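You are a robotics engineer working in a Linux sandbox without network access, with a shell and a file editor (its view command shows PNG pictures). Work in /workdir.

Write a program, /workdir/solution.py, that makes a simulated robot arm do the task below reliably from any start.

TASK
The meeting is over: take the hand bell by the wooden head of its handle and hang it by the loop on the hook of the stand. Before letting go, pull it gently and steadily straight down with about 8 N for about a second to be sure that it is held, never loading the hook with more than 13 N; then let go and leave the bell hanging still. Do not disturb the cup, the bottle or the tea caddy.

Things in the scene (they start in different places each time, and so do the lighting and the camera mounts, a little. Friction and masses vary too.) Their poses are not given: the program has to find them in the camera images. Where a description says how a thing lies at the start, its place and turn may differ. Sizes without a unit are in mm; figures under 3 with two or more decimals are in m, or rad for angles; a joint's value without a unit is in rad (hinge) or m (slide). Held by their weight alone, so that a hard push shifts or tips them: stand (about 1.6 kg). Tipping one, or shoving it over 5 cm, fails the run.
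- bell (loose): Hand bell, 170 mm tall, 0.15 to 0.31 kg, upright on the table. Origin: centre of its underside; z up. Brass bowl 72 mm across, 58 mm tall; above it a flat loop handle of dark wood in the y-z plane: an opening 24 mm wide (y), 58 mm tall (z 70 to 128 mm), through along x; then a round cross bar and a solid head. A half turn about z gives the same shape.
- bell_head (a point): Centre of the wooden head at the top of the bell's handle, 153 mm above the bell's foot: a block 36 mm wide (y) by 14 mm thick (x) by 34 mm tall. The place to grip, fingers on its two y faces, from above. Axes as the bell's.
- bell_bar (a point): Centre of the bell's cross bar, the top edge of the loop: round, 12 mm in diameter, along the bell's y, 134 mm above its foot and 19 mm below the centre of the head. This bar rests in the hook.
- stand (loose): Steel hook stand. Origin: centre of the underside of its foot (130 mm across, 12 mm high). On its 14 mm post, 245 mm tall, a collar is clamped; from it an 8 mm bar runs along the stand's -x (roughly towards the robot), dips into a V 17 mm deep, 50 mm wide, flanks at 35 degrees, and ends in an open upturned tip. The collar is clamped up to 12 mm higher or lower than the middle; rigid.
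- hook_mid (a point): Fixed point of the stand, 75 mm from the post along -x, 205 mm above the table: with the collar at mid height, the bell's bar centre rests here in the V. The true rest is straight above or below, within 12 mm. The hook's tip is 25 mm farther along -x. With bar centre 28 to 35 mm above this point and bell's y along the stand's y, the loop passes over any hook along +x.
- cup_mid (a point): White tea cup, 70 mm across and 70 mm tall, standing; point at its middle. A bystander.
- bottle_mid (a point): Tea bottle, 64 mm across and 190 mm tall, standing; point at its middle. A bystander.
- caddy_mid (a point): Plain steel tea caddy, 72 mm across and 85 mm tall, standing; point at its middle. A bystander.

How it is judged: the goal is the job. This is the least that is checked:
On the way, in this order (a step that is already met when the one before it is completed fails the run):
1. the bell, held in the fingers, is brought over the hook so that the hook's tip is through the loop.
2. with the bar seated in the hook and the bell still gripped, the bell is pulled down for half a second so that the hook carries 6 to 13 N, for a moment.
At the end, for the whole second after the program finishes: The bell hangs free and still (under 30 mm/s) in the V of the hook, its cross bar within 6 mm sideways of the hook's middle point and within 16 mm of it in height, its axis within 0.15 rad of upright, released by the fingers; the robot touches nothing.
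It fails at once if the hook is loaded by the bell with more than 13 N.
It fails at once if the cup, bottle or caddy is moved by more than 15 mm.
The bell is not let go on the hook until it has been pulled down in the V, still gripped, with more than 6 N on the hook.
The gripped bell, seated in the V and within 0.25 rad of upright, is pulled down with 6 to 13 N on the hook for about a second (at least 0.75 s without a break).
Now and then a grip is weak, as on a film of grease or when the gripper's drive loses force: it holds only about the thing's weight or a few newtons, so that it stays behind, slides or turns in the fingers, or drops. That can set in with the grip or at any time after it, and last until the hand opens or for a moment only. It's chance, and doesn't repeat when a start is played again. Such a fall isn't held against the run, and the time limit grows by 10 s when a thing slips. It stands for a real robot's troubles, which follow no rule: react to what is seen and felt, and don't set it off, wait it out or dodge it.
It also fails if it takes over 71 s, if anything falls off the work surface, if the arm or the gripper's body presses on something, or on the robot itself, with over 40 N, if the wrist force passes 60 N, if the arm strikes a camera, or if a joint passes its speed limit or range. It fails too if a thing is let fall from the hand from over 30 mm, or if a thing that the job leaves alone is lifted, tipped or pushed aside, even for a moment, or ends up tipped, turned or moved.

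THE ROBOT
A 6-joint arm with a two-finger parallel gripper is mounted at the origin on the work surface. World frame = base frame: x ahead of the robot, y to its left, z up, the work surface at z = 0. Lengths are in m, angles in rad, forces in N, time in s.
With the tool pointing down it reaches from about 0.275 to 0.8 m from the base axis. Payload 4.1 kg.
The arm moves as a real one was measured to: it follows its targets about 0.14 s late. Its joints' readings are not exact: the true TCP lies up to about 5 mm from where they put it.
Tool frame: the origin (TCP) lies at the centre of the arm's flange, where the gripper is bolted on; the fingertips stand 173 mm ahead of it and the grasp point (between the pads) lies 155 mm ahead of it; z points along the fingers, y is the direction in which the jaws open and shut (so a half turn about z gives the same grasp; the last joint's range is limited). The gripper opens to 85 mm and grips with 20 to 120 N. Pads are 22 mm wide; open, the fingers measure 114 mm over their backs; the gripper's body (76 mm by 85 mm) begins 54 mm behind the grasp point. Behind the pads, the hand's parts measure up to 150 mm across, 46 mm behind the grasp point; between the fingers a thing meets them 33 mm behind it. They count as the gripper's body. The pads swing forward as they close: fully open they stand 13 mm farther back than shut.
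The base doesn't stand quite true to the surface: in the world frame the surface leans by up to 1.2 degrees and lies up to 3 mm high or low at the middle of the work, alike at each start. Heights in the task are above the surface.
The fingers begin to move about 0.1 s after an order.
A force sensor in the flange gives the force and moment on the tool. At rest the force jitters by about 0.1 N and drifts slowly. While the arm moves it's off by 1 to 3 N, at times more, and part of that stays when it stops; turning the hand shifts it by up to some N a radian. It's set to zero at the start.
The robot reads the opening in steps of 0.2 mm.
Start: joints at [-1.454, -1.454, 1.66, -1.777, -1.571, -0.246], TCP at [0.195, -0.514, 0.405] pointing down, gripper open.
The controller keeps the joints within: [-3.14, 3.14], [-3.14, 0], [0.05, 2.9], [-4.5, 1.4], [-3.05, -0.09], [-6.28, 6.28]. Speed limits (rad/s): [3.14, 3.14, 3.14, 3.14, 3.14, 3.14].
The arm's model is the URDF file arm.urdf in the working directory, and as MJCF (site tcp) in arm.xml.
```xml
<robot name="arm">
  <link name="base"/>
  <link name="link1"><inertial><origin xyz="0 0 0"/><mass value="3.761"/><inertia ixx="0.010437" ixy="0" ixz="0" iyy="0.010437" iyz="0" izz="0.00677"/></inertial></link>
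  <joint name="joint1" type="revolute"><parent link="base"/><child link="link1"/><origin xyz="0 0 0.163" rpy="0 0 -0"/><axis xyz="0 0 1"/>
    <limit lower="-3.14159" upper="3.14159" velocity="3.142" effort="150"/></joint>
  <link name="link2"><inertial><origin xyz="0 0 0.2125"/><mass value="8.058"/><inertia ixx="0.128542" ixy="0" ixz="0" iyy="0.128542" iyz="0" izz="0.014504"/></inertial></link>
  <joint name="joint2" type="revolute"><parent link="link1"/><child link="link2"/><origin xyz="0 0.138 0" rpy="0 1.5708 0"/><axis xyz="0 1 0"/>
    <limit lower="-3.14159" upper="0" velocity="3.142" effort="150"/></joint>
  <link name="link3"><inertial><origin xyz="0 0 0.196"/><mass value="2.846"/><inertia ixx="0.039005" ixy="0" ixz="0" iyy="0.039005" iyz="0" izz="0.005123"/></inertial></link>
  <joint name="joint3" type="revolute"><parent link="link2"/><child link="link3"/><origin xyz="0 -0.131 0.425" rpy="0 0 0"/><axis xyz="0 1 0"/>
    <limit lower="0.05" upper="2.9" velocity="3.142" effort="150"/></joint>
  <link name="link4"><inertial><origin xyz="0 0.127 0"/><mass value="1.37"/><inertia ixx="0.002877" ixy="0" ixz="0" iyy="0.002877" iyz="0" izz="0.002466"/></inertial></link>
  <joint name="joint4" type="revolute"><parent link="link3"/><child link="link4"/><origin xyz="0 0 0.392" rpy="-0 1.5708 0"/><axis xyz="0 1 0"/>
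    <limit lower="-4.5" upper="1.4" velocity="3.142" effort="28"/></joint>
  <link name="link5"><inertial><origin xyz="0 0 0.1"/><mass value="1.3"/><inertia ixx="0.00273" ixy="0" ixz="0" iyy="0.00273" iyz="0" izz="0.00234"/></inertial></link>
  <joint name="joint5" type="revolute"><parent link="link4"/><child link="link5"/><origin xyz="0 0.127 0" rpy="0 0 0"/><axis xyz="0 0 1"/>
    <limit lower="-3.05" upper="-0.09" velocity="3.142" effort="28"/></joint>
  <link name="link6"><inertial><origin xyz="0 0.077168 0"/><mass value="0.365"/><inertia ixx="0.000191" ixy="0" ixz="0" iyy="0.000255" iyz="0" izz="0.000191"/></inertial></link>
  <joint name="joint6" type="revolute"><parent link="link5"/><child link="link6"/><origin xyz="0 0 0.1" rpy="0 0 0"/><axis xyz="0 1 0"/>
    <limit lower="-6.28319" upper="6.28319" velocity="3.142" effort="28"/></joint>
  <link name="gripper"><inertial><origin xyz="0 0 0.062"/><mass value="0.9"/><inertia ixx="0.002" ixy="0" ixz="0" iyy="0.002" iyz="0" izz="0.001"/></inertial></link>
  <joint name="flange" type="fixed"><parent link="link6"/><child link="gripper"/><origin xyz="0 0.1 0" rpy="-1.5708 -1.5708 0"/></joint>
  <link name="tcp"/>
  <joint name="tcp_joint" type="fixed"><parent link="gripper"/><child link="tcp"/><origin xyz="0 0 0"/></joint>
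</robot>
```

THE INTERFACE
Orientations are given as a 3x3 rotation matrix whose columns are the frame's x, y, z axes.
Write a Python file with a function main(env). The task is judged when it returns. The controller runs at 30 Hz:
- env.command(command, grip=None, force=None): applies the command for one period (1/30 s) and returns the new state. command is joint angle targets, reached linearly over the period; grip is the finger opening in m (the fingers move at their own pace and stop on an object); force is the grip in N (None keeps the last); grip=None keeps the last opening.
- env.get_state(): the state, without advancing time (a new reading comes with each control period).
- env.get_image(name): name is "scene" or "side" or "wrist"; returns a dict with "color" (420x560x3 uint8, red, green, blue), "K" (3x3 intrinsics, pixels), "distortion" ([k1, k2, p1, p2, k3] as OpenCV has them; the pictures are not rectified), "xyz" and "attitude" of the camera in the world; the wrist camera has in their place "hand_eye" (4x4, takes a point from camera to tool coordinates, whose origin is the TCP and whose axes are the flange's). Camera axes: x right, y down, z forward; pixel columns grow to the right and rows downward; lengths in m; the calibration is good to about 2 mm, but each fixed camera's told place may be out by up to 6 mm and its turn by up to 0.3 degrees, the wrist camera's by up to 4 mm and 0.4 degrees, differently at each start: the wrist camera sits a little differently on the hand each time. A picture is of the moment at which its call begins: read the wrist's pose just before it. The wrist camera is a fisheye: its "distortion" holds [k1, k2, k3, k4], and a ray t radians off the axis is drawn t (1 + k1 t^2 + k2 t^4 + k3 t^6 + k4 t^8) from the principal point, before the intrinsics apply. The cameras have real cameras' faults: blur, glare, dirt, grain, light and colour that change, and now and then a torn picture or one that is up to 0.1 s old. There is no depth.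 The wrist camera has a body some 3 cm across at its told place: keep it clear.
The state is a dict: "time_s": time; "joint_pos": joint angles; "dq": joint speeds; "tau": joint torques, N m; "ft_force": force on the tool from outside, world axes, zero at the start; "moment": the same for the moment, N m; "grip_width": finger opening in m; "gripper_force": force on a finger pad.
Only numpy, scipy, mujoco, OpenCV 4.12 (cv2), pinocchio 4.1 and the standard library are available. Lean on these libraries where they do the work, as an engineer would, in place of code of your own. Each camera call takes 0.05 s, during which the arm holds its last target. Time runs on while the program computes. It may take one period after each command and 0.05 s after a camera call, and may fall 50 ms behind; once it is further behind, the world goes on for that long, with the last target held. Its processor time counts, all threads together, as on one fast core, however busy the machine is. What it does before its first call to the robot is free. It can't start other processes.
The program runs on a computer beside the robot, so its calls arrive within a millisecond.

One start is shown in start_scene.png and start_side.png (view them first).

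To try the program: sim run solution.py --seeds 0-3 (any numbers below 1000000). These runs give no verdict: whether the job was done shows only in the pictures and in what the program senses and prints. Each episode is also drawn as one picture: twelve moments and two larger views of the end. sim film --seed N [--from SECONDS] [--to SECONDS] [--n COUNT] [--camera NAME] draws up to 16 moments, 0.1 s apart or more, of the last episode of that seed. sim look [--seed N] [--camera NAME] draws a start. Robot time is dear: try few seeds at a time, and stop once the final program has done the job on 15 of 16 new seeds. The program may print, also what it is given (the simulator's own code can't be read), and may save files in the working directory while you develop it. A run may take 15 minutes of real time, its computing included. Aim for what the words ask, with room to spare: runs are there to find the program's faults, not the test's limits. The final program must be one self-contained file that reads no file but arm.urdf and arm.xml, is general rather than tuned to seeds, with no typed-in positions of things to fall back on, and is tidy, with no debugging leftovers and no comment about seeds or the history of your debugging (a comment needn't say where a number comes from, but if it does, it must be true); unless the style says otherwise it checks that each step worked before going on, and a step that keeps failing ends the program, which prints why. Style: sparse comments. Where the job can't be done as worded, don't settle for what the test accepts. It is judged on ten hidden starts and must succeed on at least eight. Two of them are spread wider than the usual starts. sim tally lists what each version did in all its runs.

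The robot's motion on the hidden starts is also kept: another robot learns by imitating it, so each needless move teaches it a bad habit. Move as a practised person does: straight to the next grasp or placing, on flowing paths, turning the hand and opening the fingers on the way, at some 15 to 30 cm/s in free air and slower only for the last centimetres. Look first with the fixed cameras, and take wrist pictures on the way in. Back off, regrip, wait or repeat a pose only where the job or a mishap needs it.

View /workdir/start_scene.png

View /workdir/start_side.png

```bash
cd /workdir; ls -la; cat arm.xml; sim --help; nproc; python -V
```

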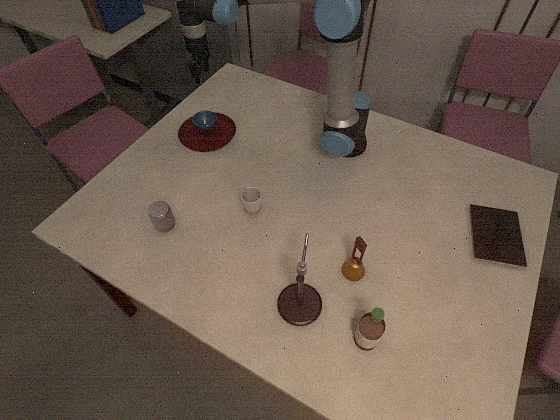

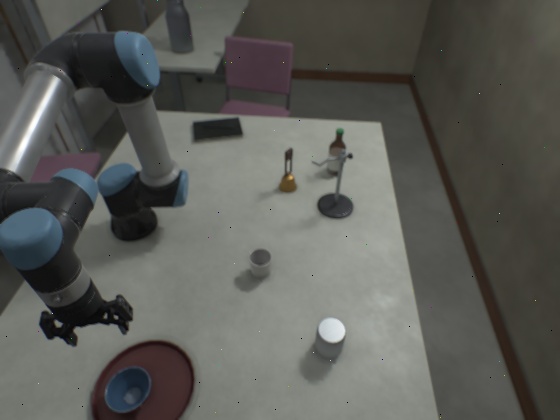

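```text
total 696
drwxr-xr-x  3 agent agent   4096 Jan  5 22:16 .
drwxr-xr-x 23 root  root    4096 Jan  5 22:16 ..
-rw-r--r--  1 agent agent   2848 Jan  1  1970 arm.urdf
-rw-r--r--  1 agent agent   1903 Jan  1  1970 arm.xml
drwxr-xr-x  2 agent agent   4096 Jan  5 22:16 pics
-rw-r--r--  1 agent agent 486778 Jan  1  1970 start_scene.png
-rw-r--r--  1 agent agent 204063 Jan  1  1970 start_side.png
<mujoco model="arm">
  <compiler angle="radian" eulerseq="XYZ"/>
  <worldbody>
    <body name="link1" pos="0 0 0.163" euler="0 0 -0">
      <joint name="joint1" axis="0 0 1" range="-3.14159 3.14159" armature="2.92"/>
      <inertial pos="0 0 0" mass="3.761" fullinertia="0.010437 0.010437 0.00677 0 0 0"/>
      <body name="link2" pos="0 0.138 0" euler="0 1.5708 0">
        <joint name="joint2" axis="0 1 0" range="-3.14159 0" armature="2.92"/>
        <inertial pos="0 0 0.2125" mass="8.058" fullinertia="0.128542 0.128542 0.014504 0 0 0"/>
        <body name="link3" pos="0 -0.131 0.425" euler="0 0 0">
          <joint name="joint3" axis="0 1 0" range="0.05 2.9" armature="2.59"/>
          <inertial pos="0 0 0.196" mass="2.846" fullinertia="0.039005 0.039005 0.005123 0 0 0"/>
          <body name="link4" pos="0 0 0.392" euler="-0 1.5708 0">
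            <joint name="joint4" axis="0 1 0" range="-4.5 1.4" armature="0.302"/>
            <inertial pos="0 0.127 0" mass="1.37" fullinertia="0.002877 0.002877 0.002466 0 0 0"/>
            <body name="link5" pos="0 0.127 0" euler="0 0 0">
              <joint name="joint5" axis="0 0 1" range="-3.05 -0.09" armature="0.297"/>
              <inertial pos="0 0 0.1" mass="1.3" fullinertia="0.00273 0.00273 0.00234 0 0 0"/>
              <body name="link6" pos="0 0 0.1" euler="0 0 0">
                <joint name="joint6" axis="0 1 0" range="-6.28319 6.28319" armature="0.292"/>
                <inertial pos="0 0.077168 0" mass="0.365" fullinertia="0.000191 0.000255 0.000191 0 0 0"/>
                <body name="gripper" pos="0 0.1 0" euler="-1.5708 -1.5708 0">
                  <inertial pos="0 0 0.062" mass="0.9" diaginertia="0.002 0.002 0.001"/>
                  <site name="tcp" pos="0 0 0"/>
                </body>
              </body>
            </body>
          </body>
        </body>
      </body>
    </body>
  </worldbody>
</mujoco>usage: sim [-h] {run,look,film,tally} ...

positional arguments:
  {run,look,film,tally}

options:
  -h, --help            show this help message and exit
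4
Python 3.13.15
```

```bash
cd /workdir; sim run --help; sim look --help; sim film --help; mkdir -p dev data; cat > dev/grab.py <<'E'
import pickle, numpy as np, time
def main(env):
    d={'state':env.get_state()}
    for n in ('scene','side','wrist'):
        d[n]=[env.get_image(n) for _ in range(3)]
        print(n,{k:np.round(v,4).tolist() for k,v in d[n][0].items() if k!='color'})
    print(d['state'])
    print([a for a in dir(env) if not a.startswith('_')])
    pickle.dump(d,open('/workdir/data/s_%d.pkl'%time.time_ns(),'wb'))
E
time sim run dev/grab.py --seeds 0-1; ls data pics
```

```text
usage: sim run [-h] [--seeds SEEDS] [--film] program

positional arguments:
  program

options:
  -h, --help     show this help message and exit
  --seeds SEEDS
  --film
usage: sim look [-h] [--seed SEED] [--camera CAMERA]

options:
  -h, --help       show this help message and exit
  --seed SEED
  --camera CAMERA
usage: sim film [-h] [--seed SEED] [--from START] [--to STOP] [--n N]
                [--camera CAMERA]

options:
  -h, --help       show this help message and exit
  --seed SEED
  --from START
  --to STOP
  --n N
  --camera CAMERA
seed 0: ran (1.75 s)
  peaks (forces smoothed over 0.04 s; joint_speed as a share of its limit): {'wrist_N': 0.03, 'joint_speed': 0.0}
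  printed:
    scene {'K': [[378.0992, 0.0, 283.5717], [0.0, 377.6208, 209.7508], [0.0, 0.0, 1.0]], 'distortion': [-0.0562, 0.0644, 0.0006, 0.0008, -0.0208], 'xyz': [1.0653, 0.3589, 1.0382], 'attitude': [[-0.5352, 0.6754, -0.5073], [0.8446, 0.4388, -0.3068], [0.0154, -0.5927, -0.8053]]}
    side {'K': [[374.3469, 0.0, 279.7975], [0.0, 374.3469, 209.3294], [0.0, 0.0, 1.0]], 'distortion': [0.0, 0.0, 0.0, 0.0, 0.0], 'xyz': [0.567, -0.8524, 0.8882], 'attitude': [[0.998, 0.0388, -0.0507], [0.0637, -0.66, 0.7485], [-0.0044, -0.7502, -0.6612]]}
    wrist {'K': [[232.0019, 0.0, 276.4025], [0.0, 232.2906, 208.8438], [0.0, 0.0, 1.0]], 'distortion': [-0.0184, -0.0012, -0.0013, 0.0], 'hand_eye': [[0.0006, -0.9513, -0.3082, 0.0791], [1.0, 0.0006, -0.0001, 0.0056], [0.0003, -0.3082, 0.9513, 0.0304], [0.0, 0.0, 0.0, 1.0]]}
    {'time_s': 0.0, 'joint_pos': array([-1.454124, -1.453512,  1.660032, -1.777296, -1.5708  , -0.246144]), 'dq': array([ 3.48349035e-05, -3.76643164e-04,  6.78652077e-05, -8.26651450e-04,
           -3.63231358e-04,  2.85755362e-06]), 'tau': array([ 2.67231218e-01, -2.77058854e+01, -2.26827541e+01, -2.53613376e+00,
            7.93222832e-03,  9.63054821e-03]), 'ft_force': array([0., 0., 0.]), 'moment': array([-2.76109733e-05, -3.88495216e-04,  2.35004796e-04]), 'gripper_force': 0.0, 'grip_width': 0.085407}
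    ['MotionError', 'command', 'get_image', 'get_state']
seed 1: ran (1.75 s)
  peaks (forces smoothed over 0.04 s; joint_speed as a share of its limit): {'wrist_N': 0.03, 'joint_speed': 0.0}
  printed:
    scene {'K': [[378.0992, 0.0, 283.5717], [0.0, 377.6208, 209.7508], [0.0, 0.0, 1.0]], 'distortion': [-0.0562, 0.0644, 0.0006, 0.0008, -0.0208], 'xyz': [1.0676, 0.3375, 0.9997], 'attitude': [[-0.4992, 0.691, -0.5229], [0.8664, 0.4074, -0.2888], [0.0135, -0.5972, -0.802]]}
    side {'K': [[374.3469, 0.0, 279.7975], [0.0, 374.3469, 209.3294], [0.0, 0.0, 1.0]], 'distortion': [0.0, 0.0, 0.0, 0.0, 0.0], 'xyz': [0.5667, -0.8381, 0.9027], 'attitude': [[0.9987, 0.0029, -0.0514], [0.0401, -0.6711, 0.7403], [-0.0323, -0.7414, -0.6703]]}
    wrist {'K': [[232.0019, 0.0, 276.4025], [0.0, 232.2906, 208.8438], [0.0, 0.0, 1.0]], 'distortion': [-0.0184, -0.0012, -0.0013, 0.0], 'hand_eye': [[0.0006, -0.9513, -0.3082, 0.0791], [1.0, 0.0006, -0.0001, 0.0056], [0.0003, -0.3082, 0.9513, 0.0304], [0.0, 0.0, 0.0, 1.0]]}
    {'time_s': 0.0, 'joint_pos': array([-1.4541  , -1.453488,  1.660008, -1.77732 , -1.570788, -0.246084]), 'dq': array([-3.79860047e-04, -8.43121453e-05,  1.56312492e-04, -6.02027016e-04,
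            7.90735245e-04,  5.26107348e-04]), 'tau': array([ 2.72424699e-01, -2.77372904e+01, -2.26709007e+01, -2.53257712e+00,
            3.43970512e-02,  2.23531560e-02]), 'ft_force': array([0., 0., 0.]), 'moment': array([0.00450288, 0.00300175, 0.00169673]), 'gripper_force': 0.0, 'grip_width': 0.085407}
    ['MotionError', 'command', 'get_image', 'get_state']
2 run
data:
s_1799187419105024484.pkl
s_1799187419143364142.pkl

pics:

real	0m3.240s
user	0m0.017s
sys	0m0.004s
```

```bash
cd /workdir; rm data/*; for s in $(seq 0 19); do sim run dev/grab.py --seeds $s >/dev/null; mv data/s_*.pkl data/start$s.pkl; done
cat > dev/mont.py <<'E'
import pickle,numpy as np,cv2
for cam in ('scene','side'):
  for part in (0,1):
    ims=[pickle.load(open(f'data/start{s}.pkl','rb'))[cam][0]['color'][...,::-1] for s in range(part*9,part*9+9)]
    cv2.imwrite(f'pics/m_{cam}{part}.png',np.vstack([np.hstack(ims[i:i+3]) for i in (0,3,6)]))
cv2.imwrite('pics/w.png',np.hstack([pickle.load(open(f'data/start{s}.pkl','rb'))['wrist'][0]['color'][...,::-1] for s in (0,1)]))
E
python dev/mont.py
```

View /workdir/pics/m_scene0.png

View /workdir/pics/m_side0.png

View /workdir/pics/w.png

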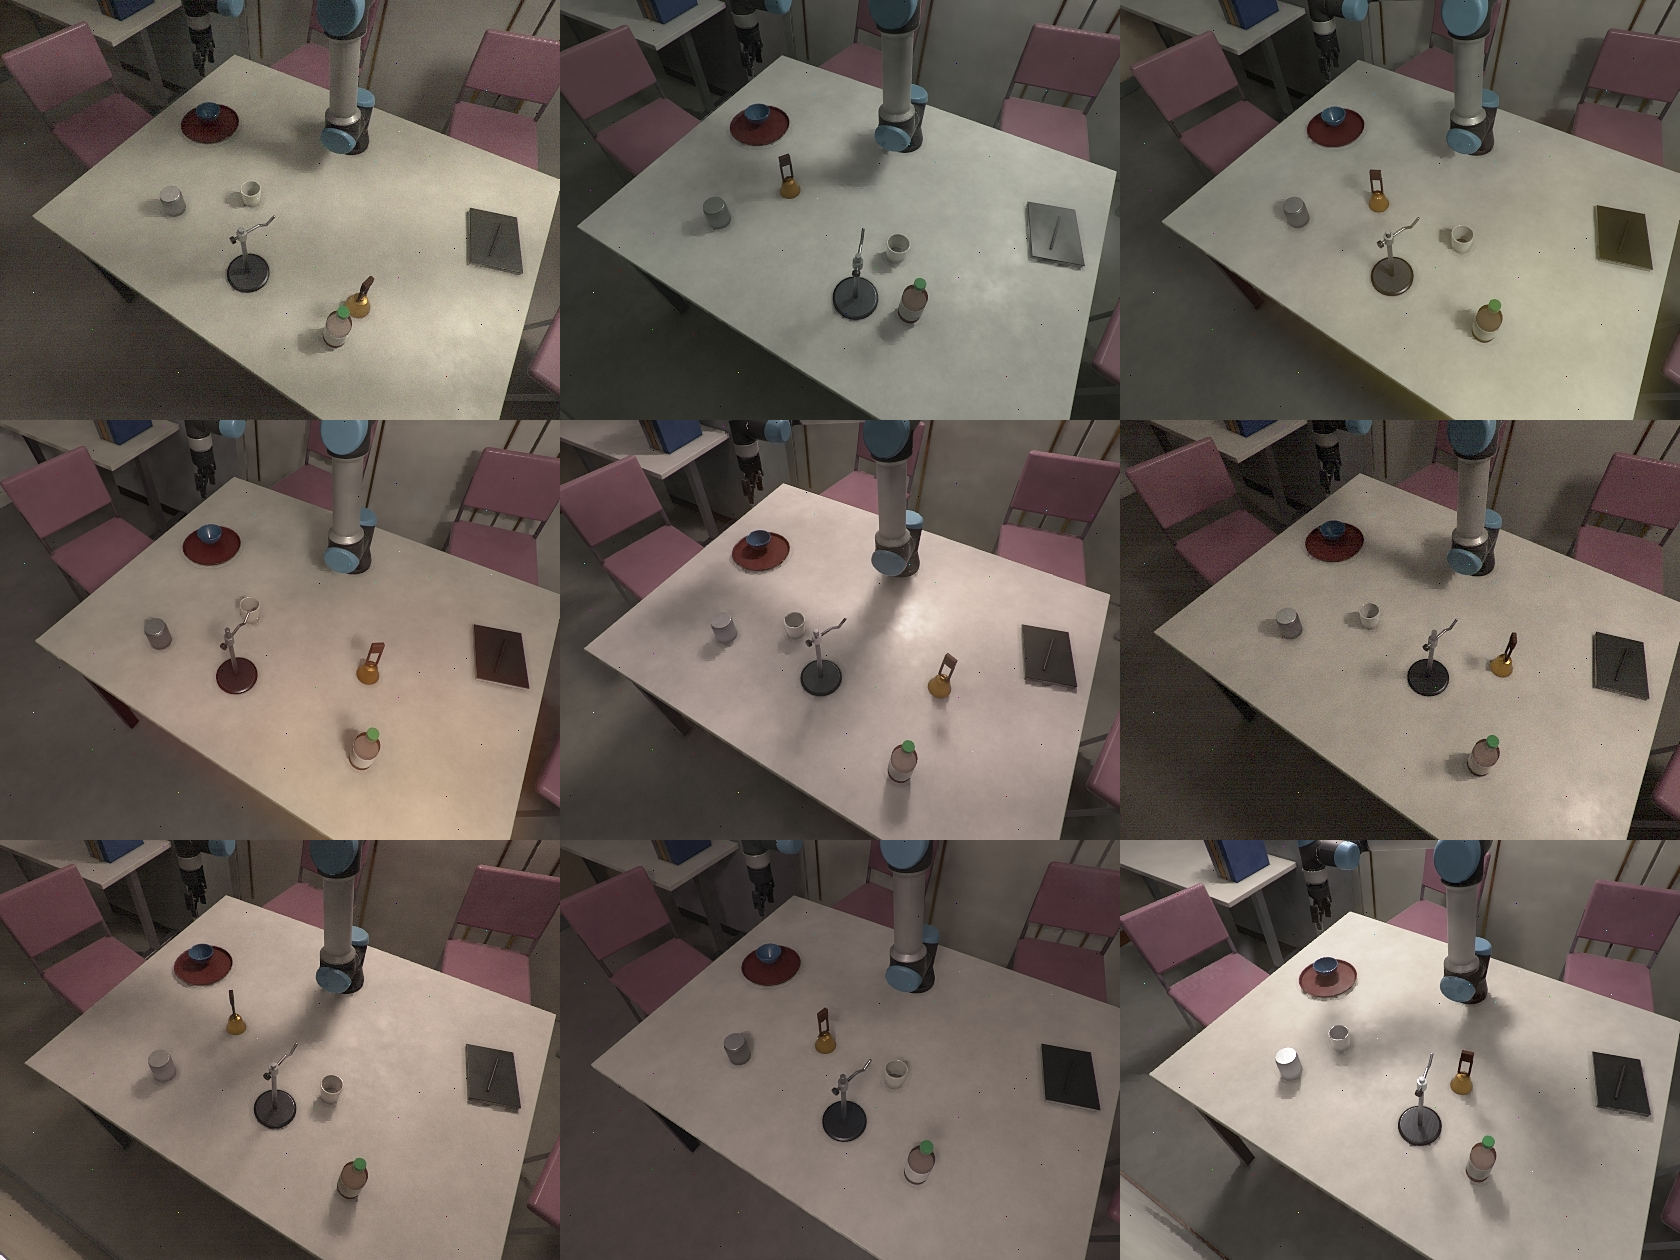

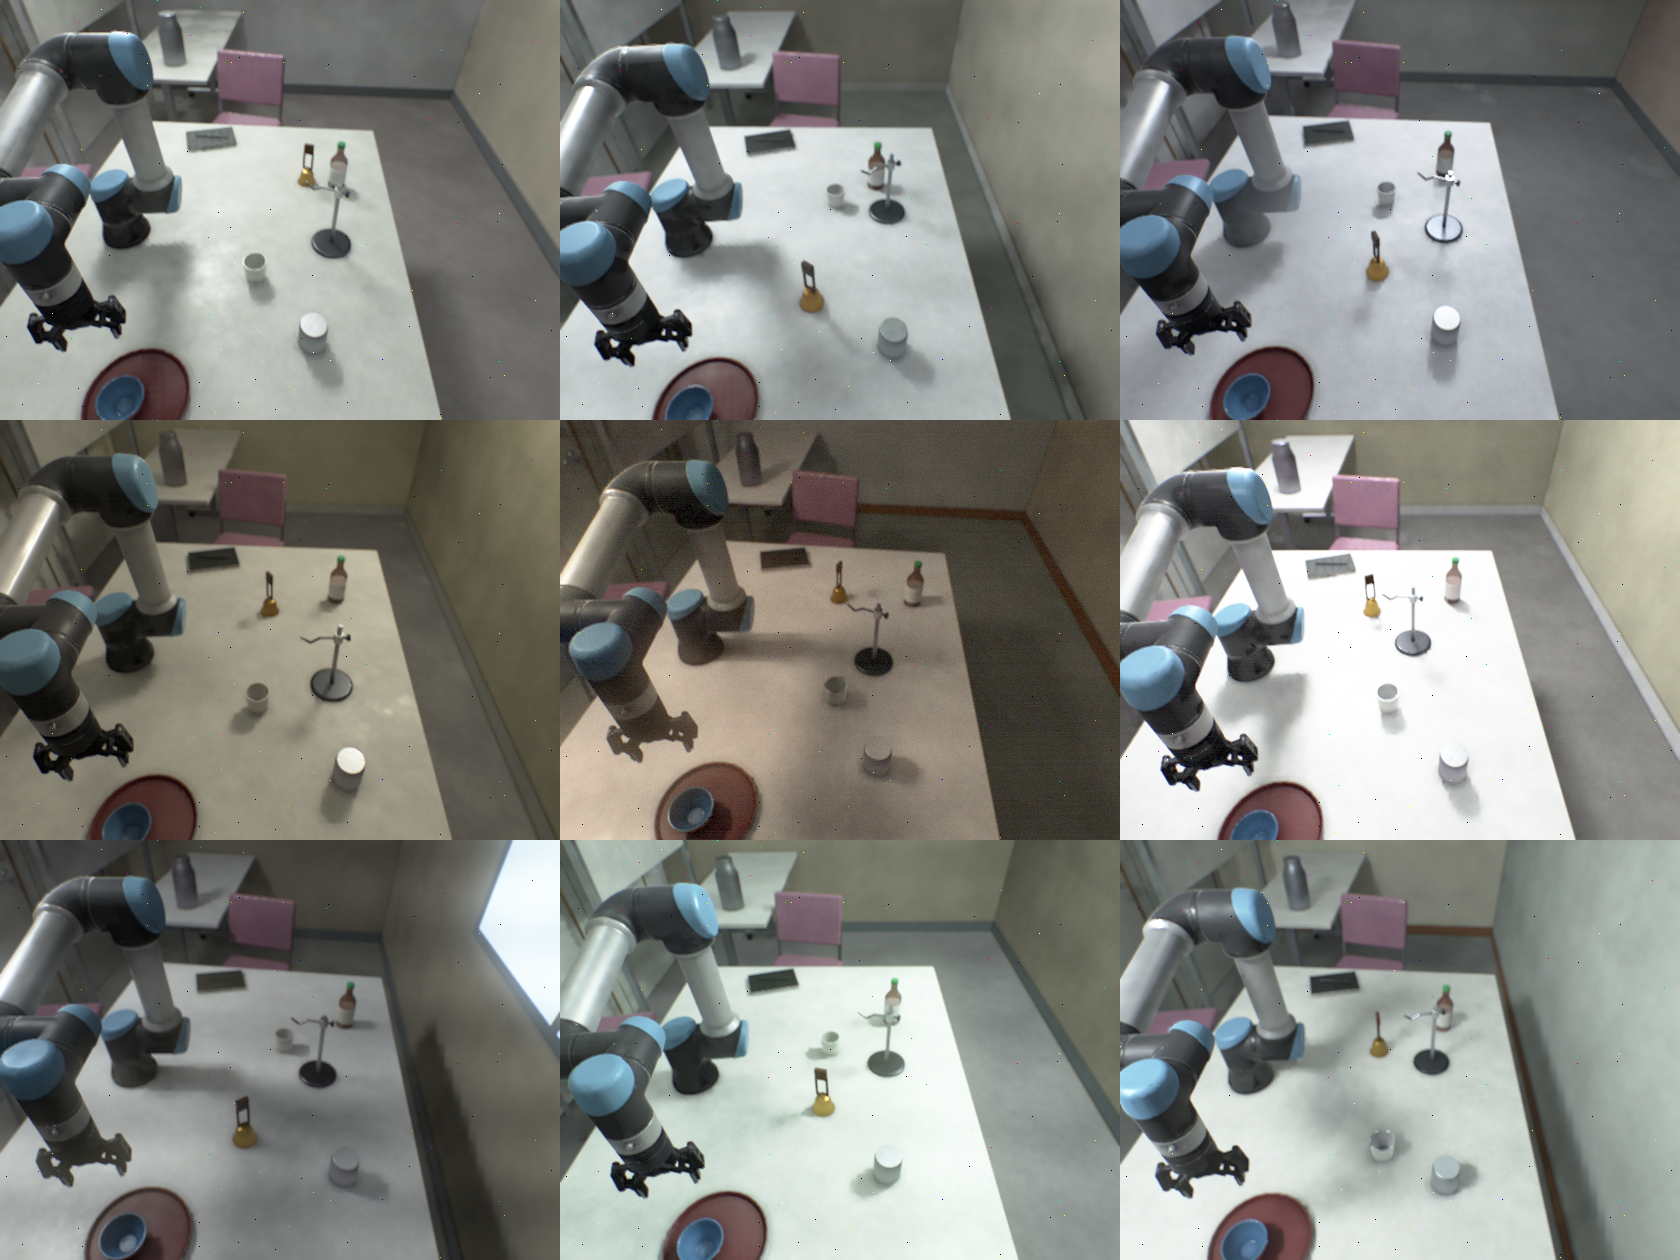

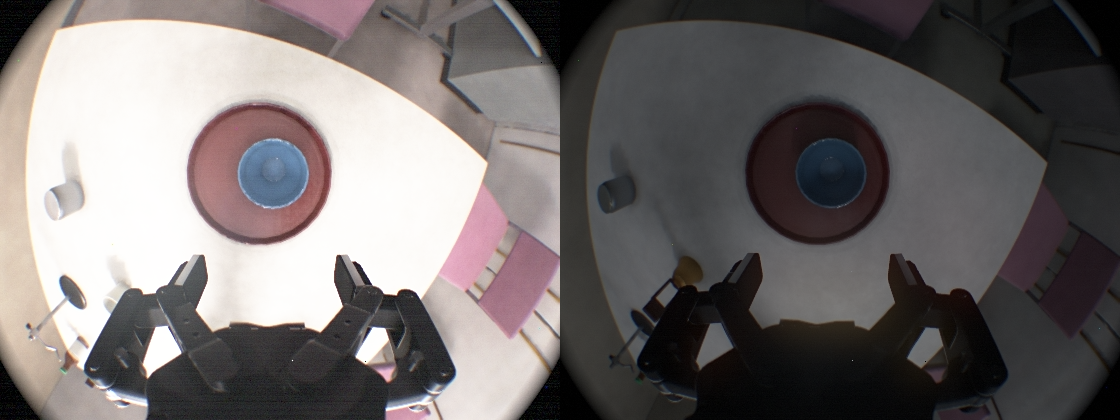

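```bash
cd /workdir; cat > dev/zoom.py <<'E'
import pickle,numpy as np,cv2
def crop(s,cam,x,y,r=55):
    d=pickle.load(open(f'data/start{s}.pkl','rb'))[cam]
    im=np.median([i['color'][...,::-1] for i in d],0).astype(np.uint8)
    return cv2.resize(im[y-r:y+r,x-r:x+r],None,fx=4,fy=4,interpolation=cv2.INTER_CUBIC)
a=[crop(0,'scene',250,250),crop(3,'side',330,240),crop(2,'side',325,205),crop(8,'scene',320,255)]
b=[crop(4,'scene',380,255),crop(1,'side',250,285),crop(7,'side',262,255),crop(7,'side',325,190)]
cv2.imwrite('pics/z.png',np.vstack([np.hstack(a),np.hstack(b)]))
E
python dev/zoom.py
```

View /workdir/pics/z.png

View /workdir/pics/m_scene1.png

View /workdir/pics/m_side1.png

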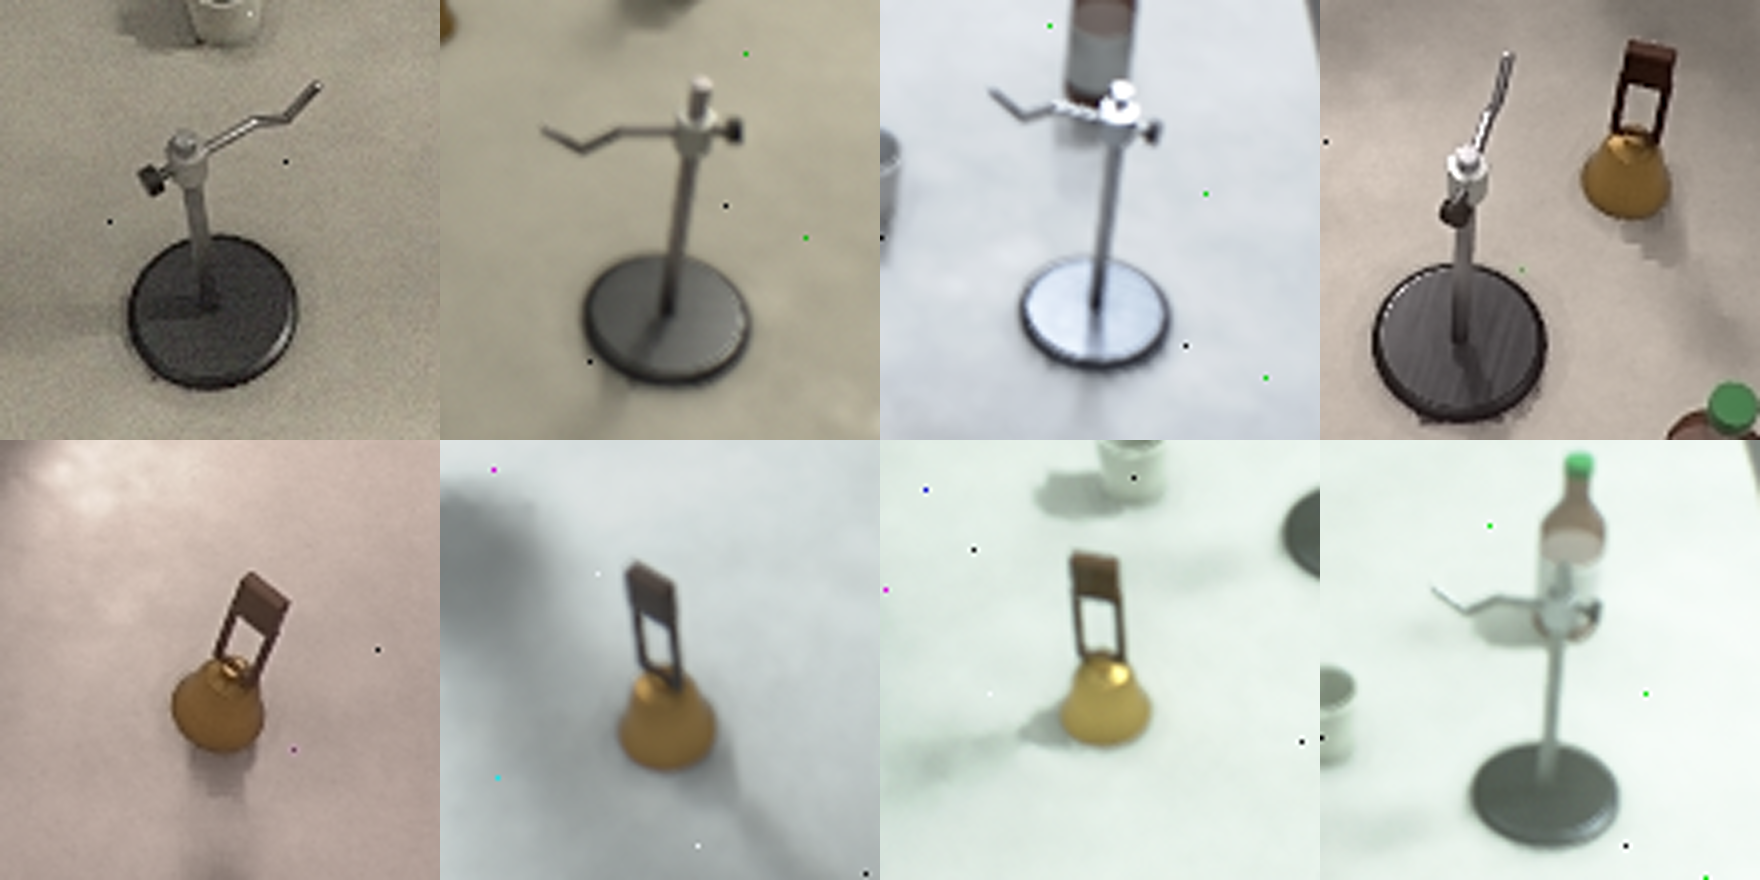

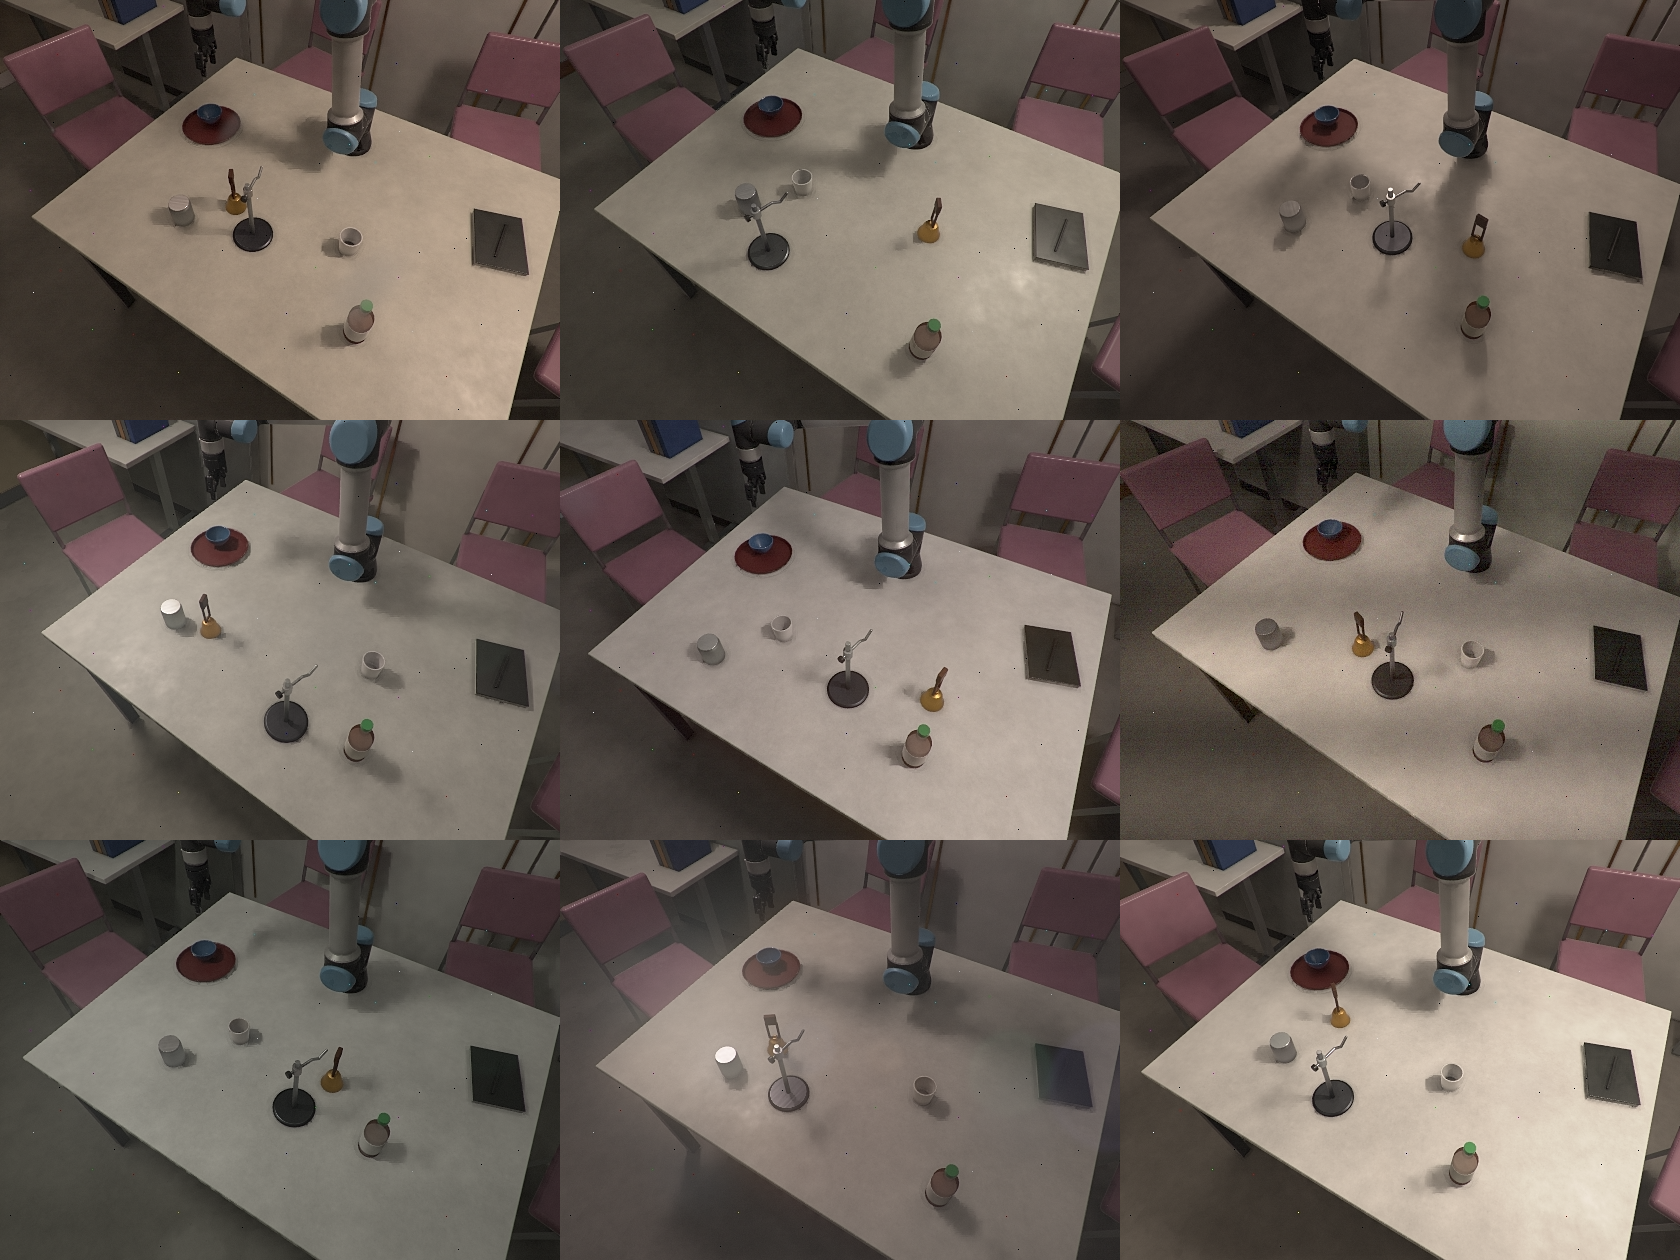

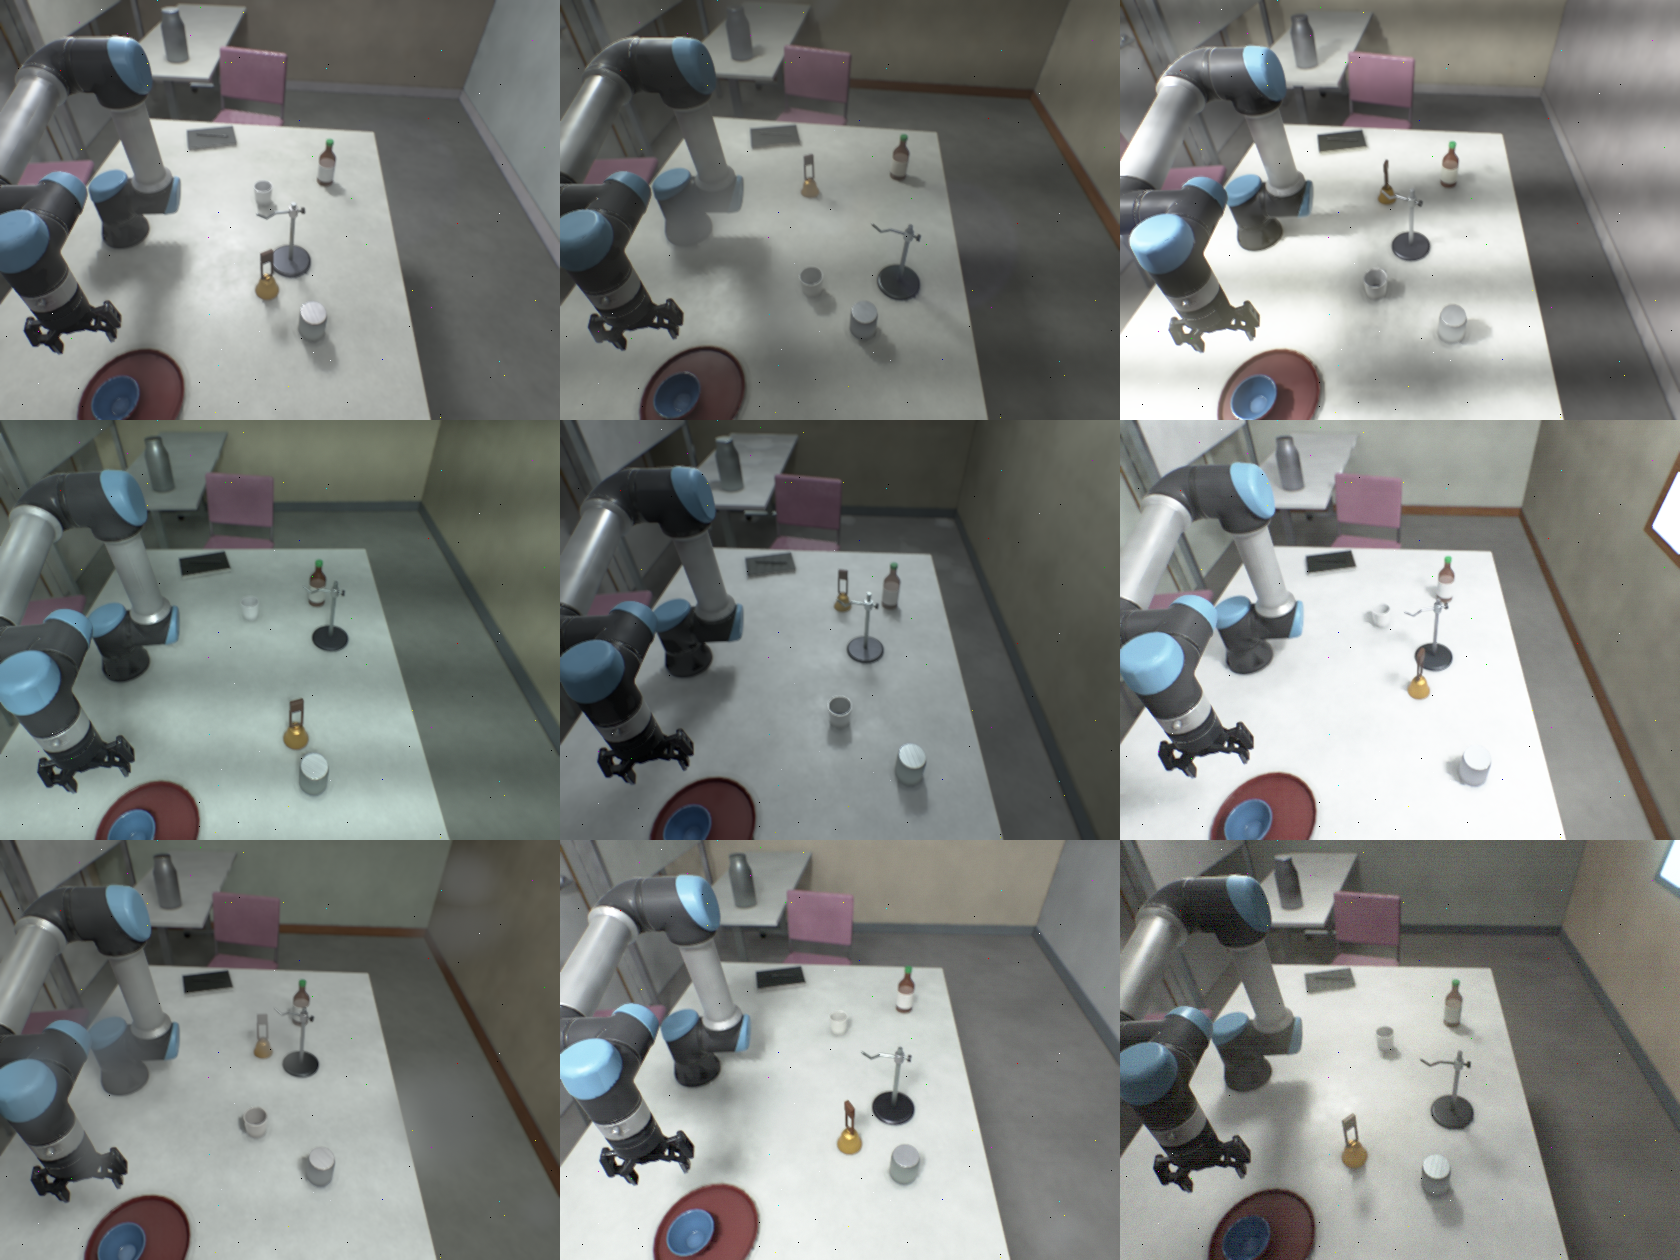

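```bash
cd /workdir; cat > dev/base.py <<'E'
import cv2, mujoco, numpy as np
from scipy.spatial.transform import Rotation
cv2.setNumThreads(1)
UP=np.array([0,0,1.])
def unit(v): return v/np.linalg.norm(v,axis=-1,keepdims=True)
def rz(a):
    c,s=np.cos(a),np.sin(a); return np.array([[c,-s,0],[s,c,0],[0,0,1.]])
class View:
    def __init__(self,shot,hand=None):
        self.K,self.dist=np.array(shot['K']),np.array(shot['distortion'])
        self.color=shot['color']; self.hand=hand
        if hand is None: self.R,self.p=np.array(shot['attitude']),np.array(shot['xyz'])
        else:
            he=np.array(shot['hand_eye']); self.R,self.p=hand[1]@he[:3,:3],hand[0]+hand[1]@he[:3,3]
    def project(self,P):
        c=(P-self.p)@self.R; k=self.dist
        if self.hand is None:
            x,y=c[...,0]/c[...,2],c[...,1]/c[...,2]; r=x*x+y*y
            g=1+r*(k[0]+r*(k[1]+r*k[4]))
            x,y=x*g+2*k[2]*x*y+k[3]*(r+2*x*x),y*g+k[2]*(r+2*y*y)+2*k[3]*x*y
        else:
            r=np.hypot(c[...,0],c[...,1])+1e-12; t=np.arctan2(r,c[...,2]); s=t*t
            g=t*(1+s*(k[0]+s*(k[1]+s*(k[2]+s*k[3]))))/r
            x,y=c[...,0]*g,c[...,1]*g
        return np.stack([x*self.K[0,0]+self.K[0,2],y*self.K[1,1]+self.K[1,2]],-1)
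def sample(im,uv):
    return cv2.remap(im,uv.astype(np.float32),None,cv2.INTER_LINEAR,borderMode=cv2.BORDER_REPLICATE)
CELL=.005
GRID=np.stack(np.meshgrid(np.arange(.2,.9,CELL),np.arange(-.55,.55,CELL),[0.],indexing='ij'),-1)[:,:,0].astype(np.float32)
def survey(views):
    k=np.arange(-16,17)*CELL; kx,ky=np.meshgrid(k,k,indexing='ij'); kr=np.hypot(kx,ky)+1e-9
    ring=np.exp(-.5*((kr-.065)/.003)**2); ring/=ring.sum()
    bell=stand=bottle=1
    for v in views:
        im=cv2.medianBlur(v.color,3)
        bg=cv2.resize(cv2.medianBlur(im[::4,::4],21),im.shape[1::-1])
        rel=np.log((im.astype(np.float32)+8)/(bg.astype(np.float32)+8))
        r,g,b=cv2.split(rel); grey=(r+g+b)/3
        lay=lambda f,z,s: cv2.GaussianBlur(sample(f,v.project(GRID+z*UP)),(0,0),s/CELL)
        brass=np.clip(np.minimum(g-b,2*(r-g)+.1),0,.4)
        bell=bell*(.03+lay(brass,.025,.014))*(.1+lay(np.clip(-grey,0,.6),.15,.007))
        bottle=bottle*(.02+lay(np.clip(g-np.maximum(r,b),0,.3),.183,.007))
        f=lay(grey,.008,.003)
        gx,gy=np.gradient(f); n=np.hypot(gx,gy)+.05
        stand=stand*(.05+np.maximum(0,cv2.filter2D(gx/n,-1,ring*kx/kr)+cv2.filter2D(gy/n,-1,ring*ky/kr)))
    return bell,stand,bottle
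def peak(m): return GRID[np.unravel_index(m.argmax(),m.shape)].astype(float)
E
cat > dev/t1.py <<'E'
import sys,pickle,time; sys.path.insert(0,'dev')
from base import *
for s in range(20):
    d=pickle.load(open(f'data/start{s}.pkl','rb')); t=time.process_time()
    ms=survey([View(d[c][0]) for c in ('scene','side')]); t=time.process_time()-t
    o=''
    for m in ms:
        p=peak(m); o+=' (%.3f %.3f) %.4f/%.4f'%(p[0],p[1],m.max(),m[np.linalg.norm(GRID-p,axis=-1)>.05].max())
    print(s,o,'%.2f'%t,'%.3f %.3f'%(np.linalg.norm(peak(ms[0])-peak(ms[1])),np.linalg.norm(peak(ms[0])-peak(ms[2]))))
m=mujoco.MjModel.from_xml_path('arm.xml');D=mujoco.MjData(m);D.qpos[:]=d['state']['joint_pos'];mujoco.mj_forward(m,D);print(D.site_xpos,D.site_xmat.reshape(3,3))
E
python dev/t1.py
```

```text
0  (0.595 0.325) 0.0599/0.0031 (0.675 -0.005) 0.6390/0.1202 (0.705 0.310) 0.0732/0.0051 0.10 0.340 0.111
1  (0.435 -0.230) 0.0646/0.0012 (0.670 0.155) 0.4968/0.1298 (0.630 0.300) 0.0676/0.0053 0.08 0.451 0.565
2  (0.460 -0.140) 0.0630/0.0028 (0.665 0.045) 0.3143/0.1098 (0.675 0.350) 0.0480/0.0049 0.02 0.276 0.535
3  (0.445 0.260) 0.0690/0.0019 (0.655 -0.090) 0.4632/0.1380 (0.695 0.350) 0.0611/0.0043 0.02 0.408 0.266
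4  (0.440 0.340) 0.0677/0.0020 (0.595 0.010) 0.6704/0.1461 (0.730 0.340) 0.0752/0.0061 0.02 0.365 0.290
5  (0.380 0.285) 0.0665/0.0016 (0.535 0.110) 0.6745/0.1082 (0.690 0.360) 0.0732/0.0085 0.02 0.234 0.319
6  (0.420 -0.225) 0.0568/0.0045 (0.625 0.065) 0.7090/0.1589 (0.720 0.355) 0.0757/0.0084 0.02 0.355 0.653
7  (0.440 -0.115) 0.0702/0.0007 (0.640 0.080) 0.6863/0.1412 (0.675 0.320) 0.0809/0.0040 0.02 0.279 0.494
8  (0.420 0.165) 0.0498/0.0022 (0.615 0.120) 0.4636/0.1228 (0.655 0.320) 0.0662/0.0045 0.02 0.200 0.282
9  (0.495 -0.185) 0.0479/0.0019 (0.555 -0.075) 0.3973/0.1188 (0.665 0.345) 0.0413/0.0046 0.02 0.125 0.557
10  (0.380 0.250) 0.0238/0.0015 (0.710 -0.135) 0.6215/0.0981 (0.715 0.390) 0.0558/0.0040 0.02 0.507 0.363
11  (0.410 0.225) 0.0320/0.0023 (0.520 -0.010) 0.6697/0.1205 (0.645 0.340) 0.0814/0.0040 0.02 0.259 0.262
12  (0.560 -0.270) 0.0471/0.0017 (0.690 0.130) 0.5070/0.1284 (0.650 0.335) 0.0670/0.0056 0.02 0.421 0.612
13  (0.500 0.325) 0.0332/0.0015 (0.590 0.080) 0.5624/0.1066 (0.685 0.340) 0.0552/0.0037 0.02 0.261 0.186
14  (0.570 -0.110) 0.0574/0.0054 (0.615 0.035) 0.4368/0.1195 (0.665 0.360) 0.0641/0.0125 0.02 0.152 0.480
15  (0.445 0.160) 0.0160/0.0018 (0.590 0.105) 0.6420/0.1220 (0.585 0.345) 0.0778/0.0061 0.02 0.155 0.232
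16  (0.535 -0.255) 0.0156/0.0006 (0.660 -0.105) 0.4149/0.0951 (0.715 0.405) 0.0697/0.0057 0.02 0.195 0.684
17  (0.395 -0.305) 0.0476/0.0020 (0.675 -0.135) 0.4372/0.1302 (0.695 0.310) 0.0656/0.0057 0.02 0.328 0.684
18  (0.400 -0.200) 0.0619/0.0010 (0.645 0.025) 0.6531/0.1137 (0.705 0.345) 0.0712/0.0040 0.02 0.333 0.625
19  (0.465 -0.045) 0.0559/0.0029 (0.660 0.100) 0.6560/0.1163 (0.700 0.350) 0.0788/0.0083 0.02 0.243 0.460
[[ 0.19518288 -0.51418456  0.40470534]] [[ 3.54878401e-01 -9.34912467e-01  4.40847020e-06]
 [-9.34912467e-01 -3.54878401e-01  3.31399561e-06]
 [-1.53382495e-06 -5.29759921e-06 -1.00000000e+00]]
```

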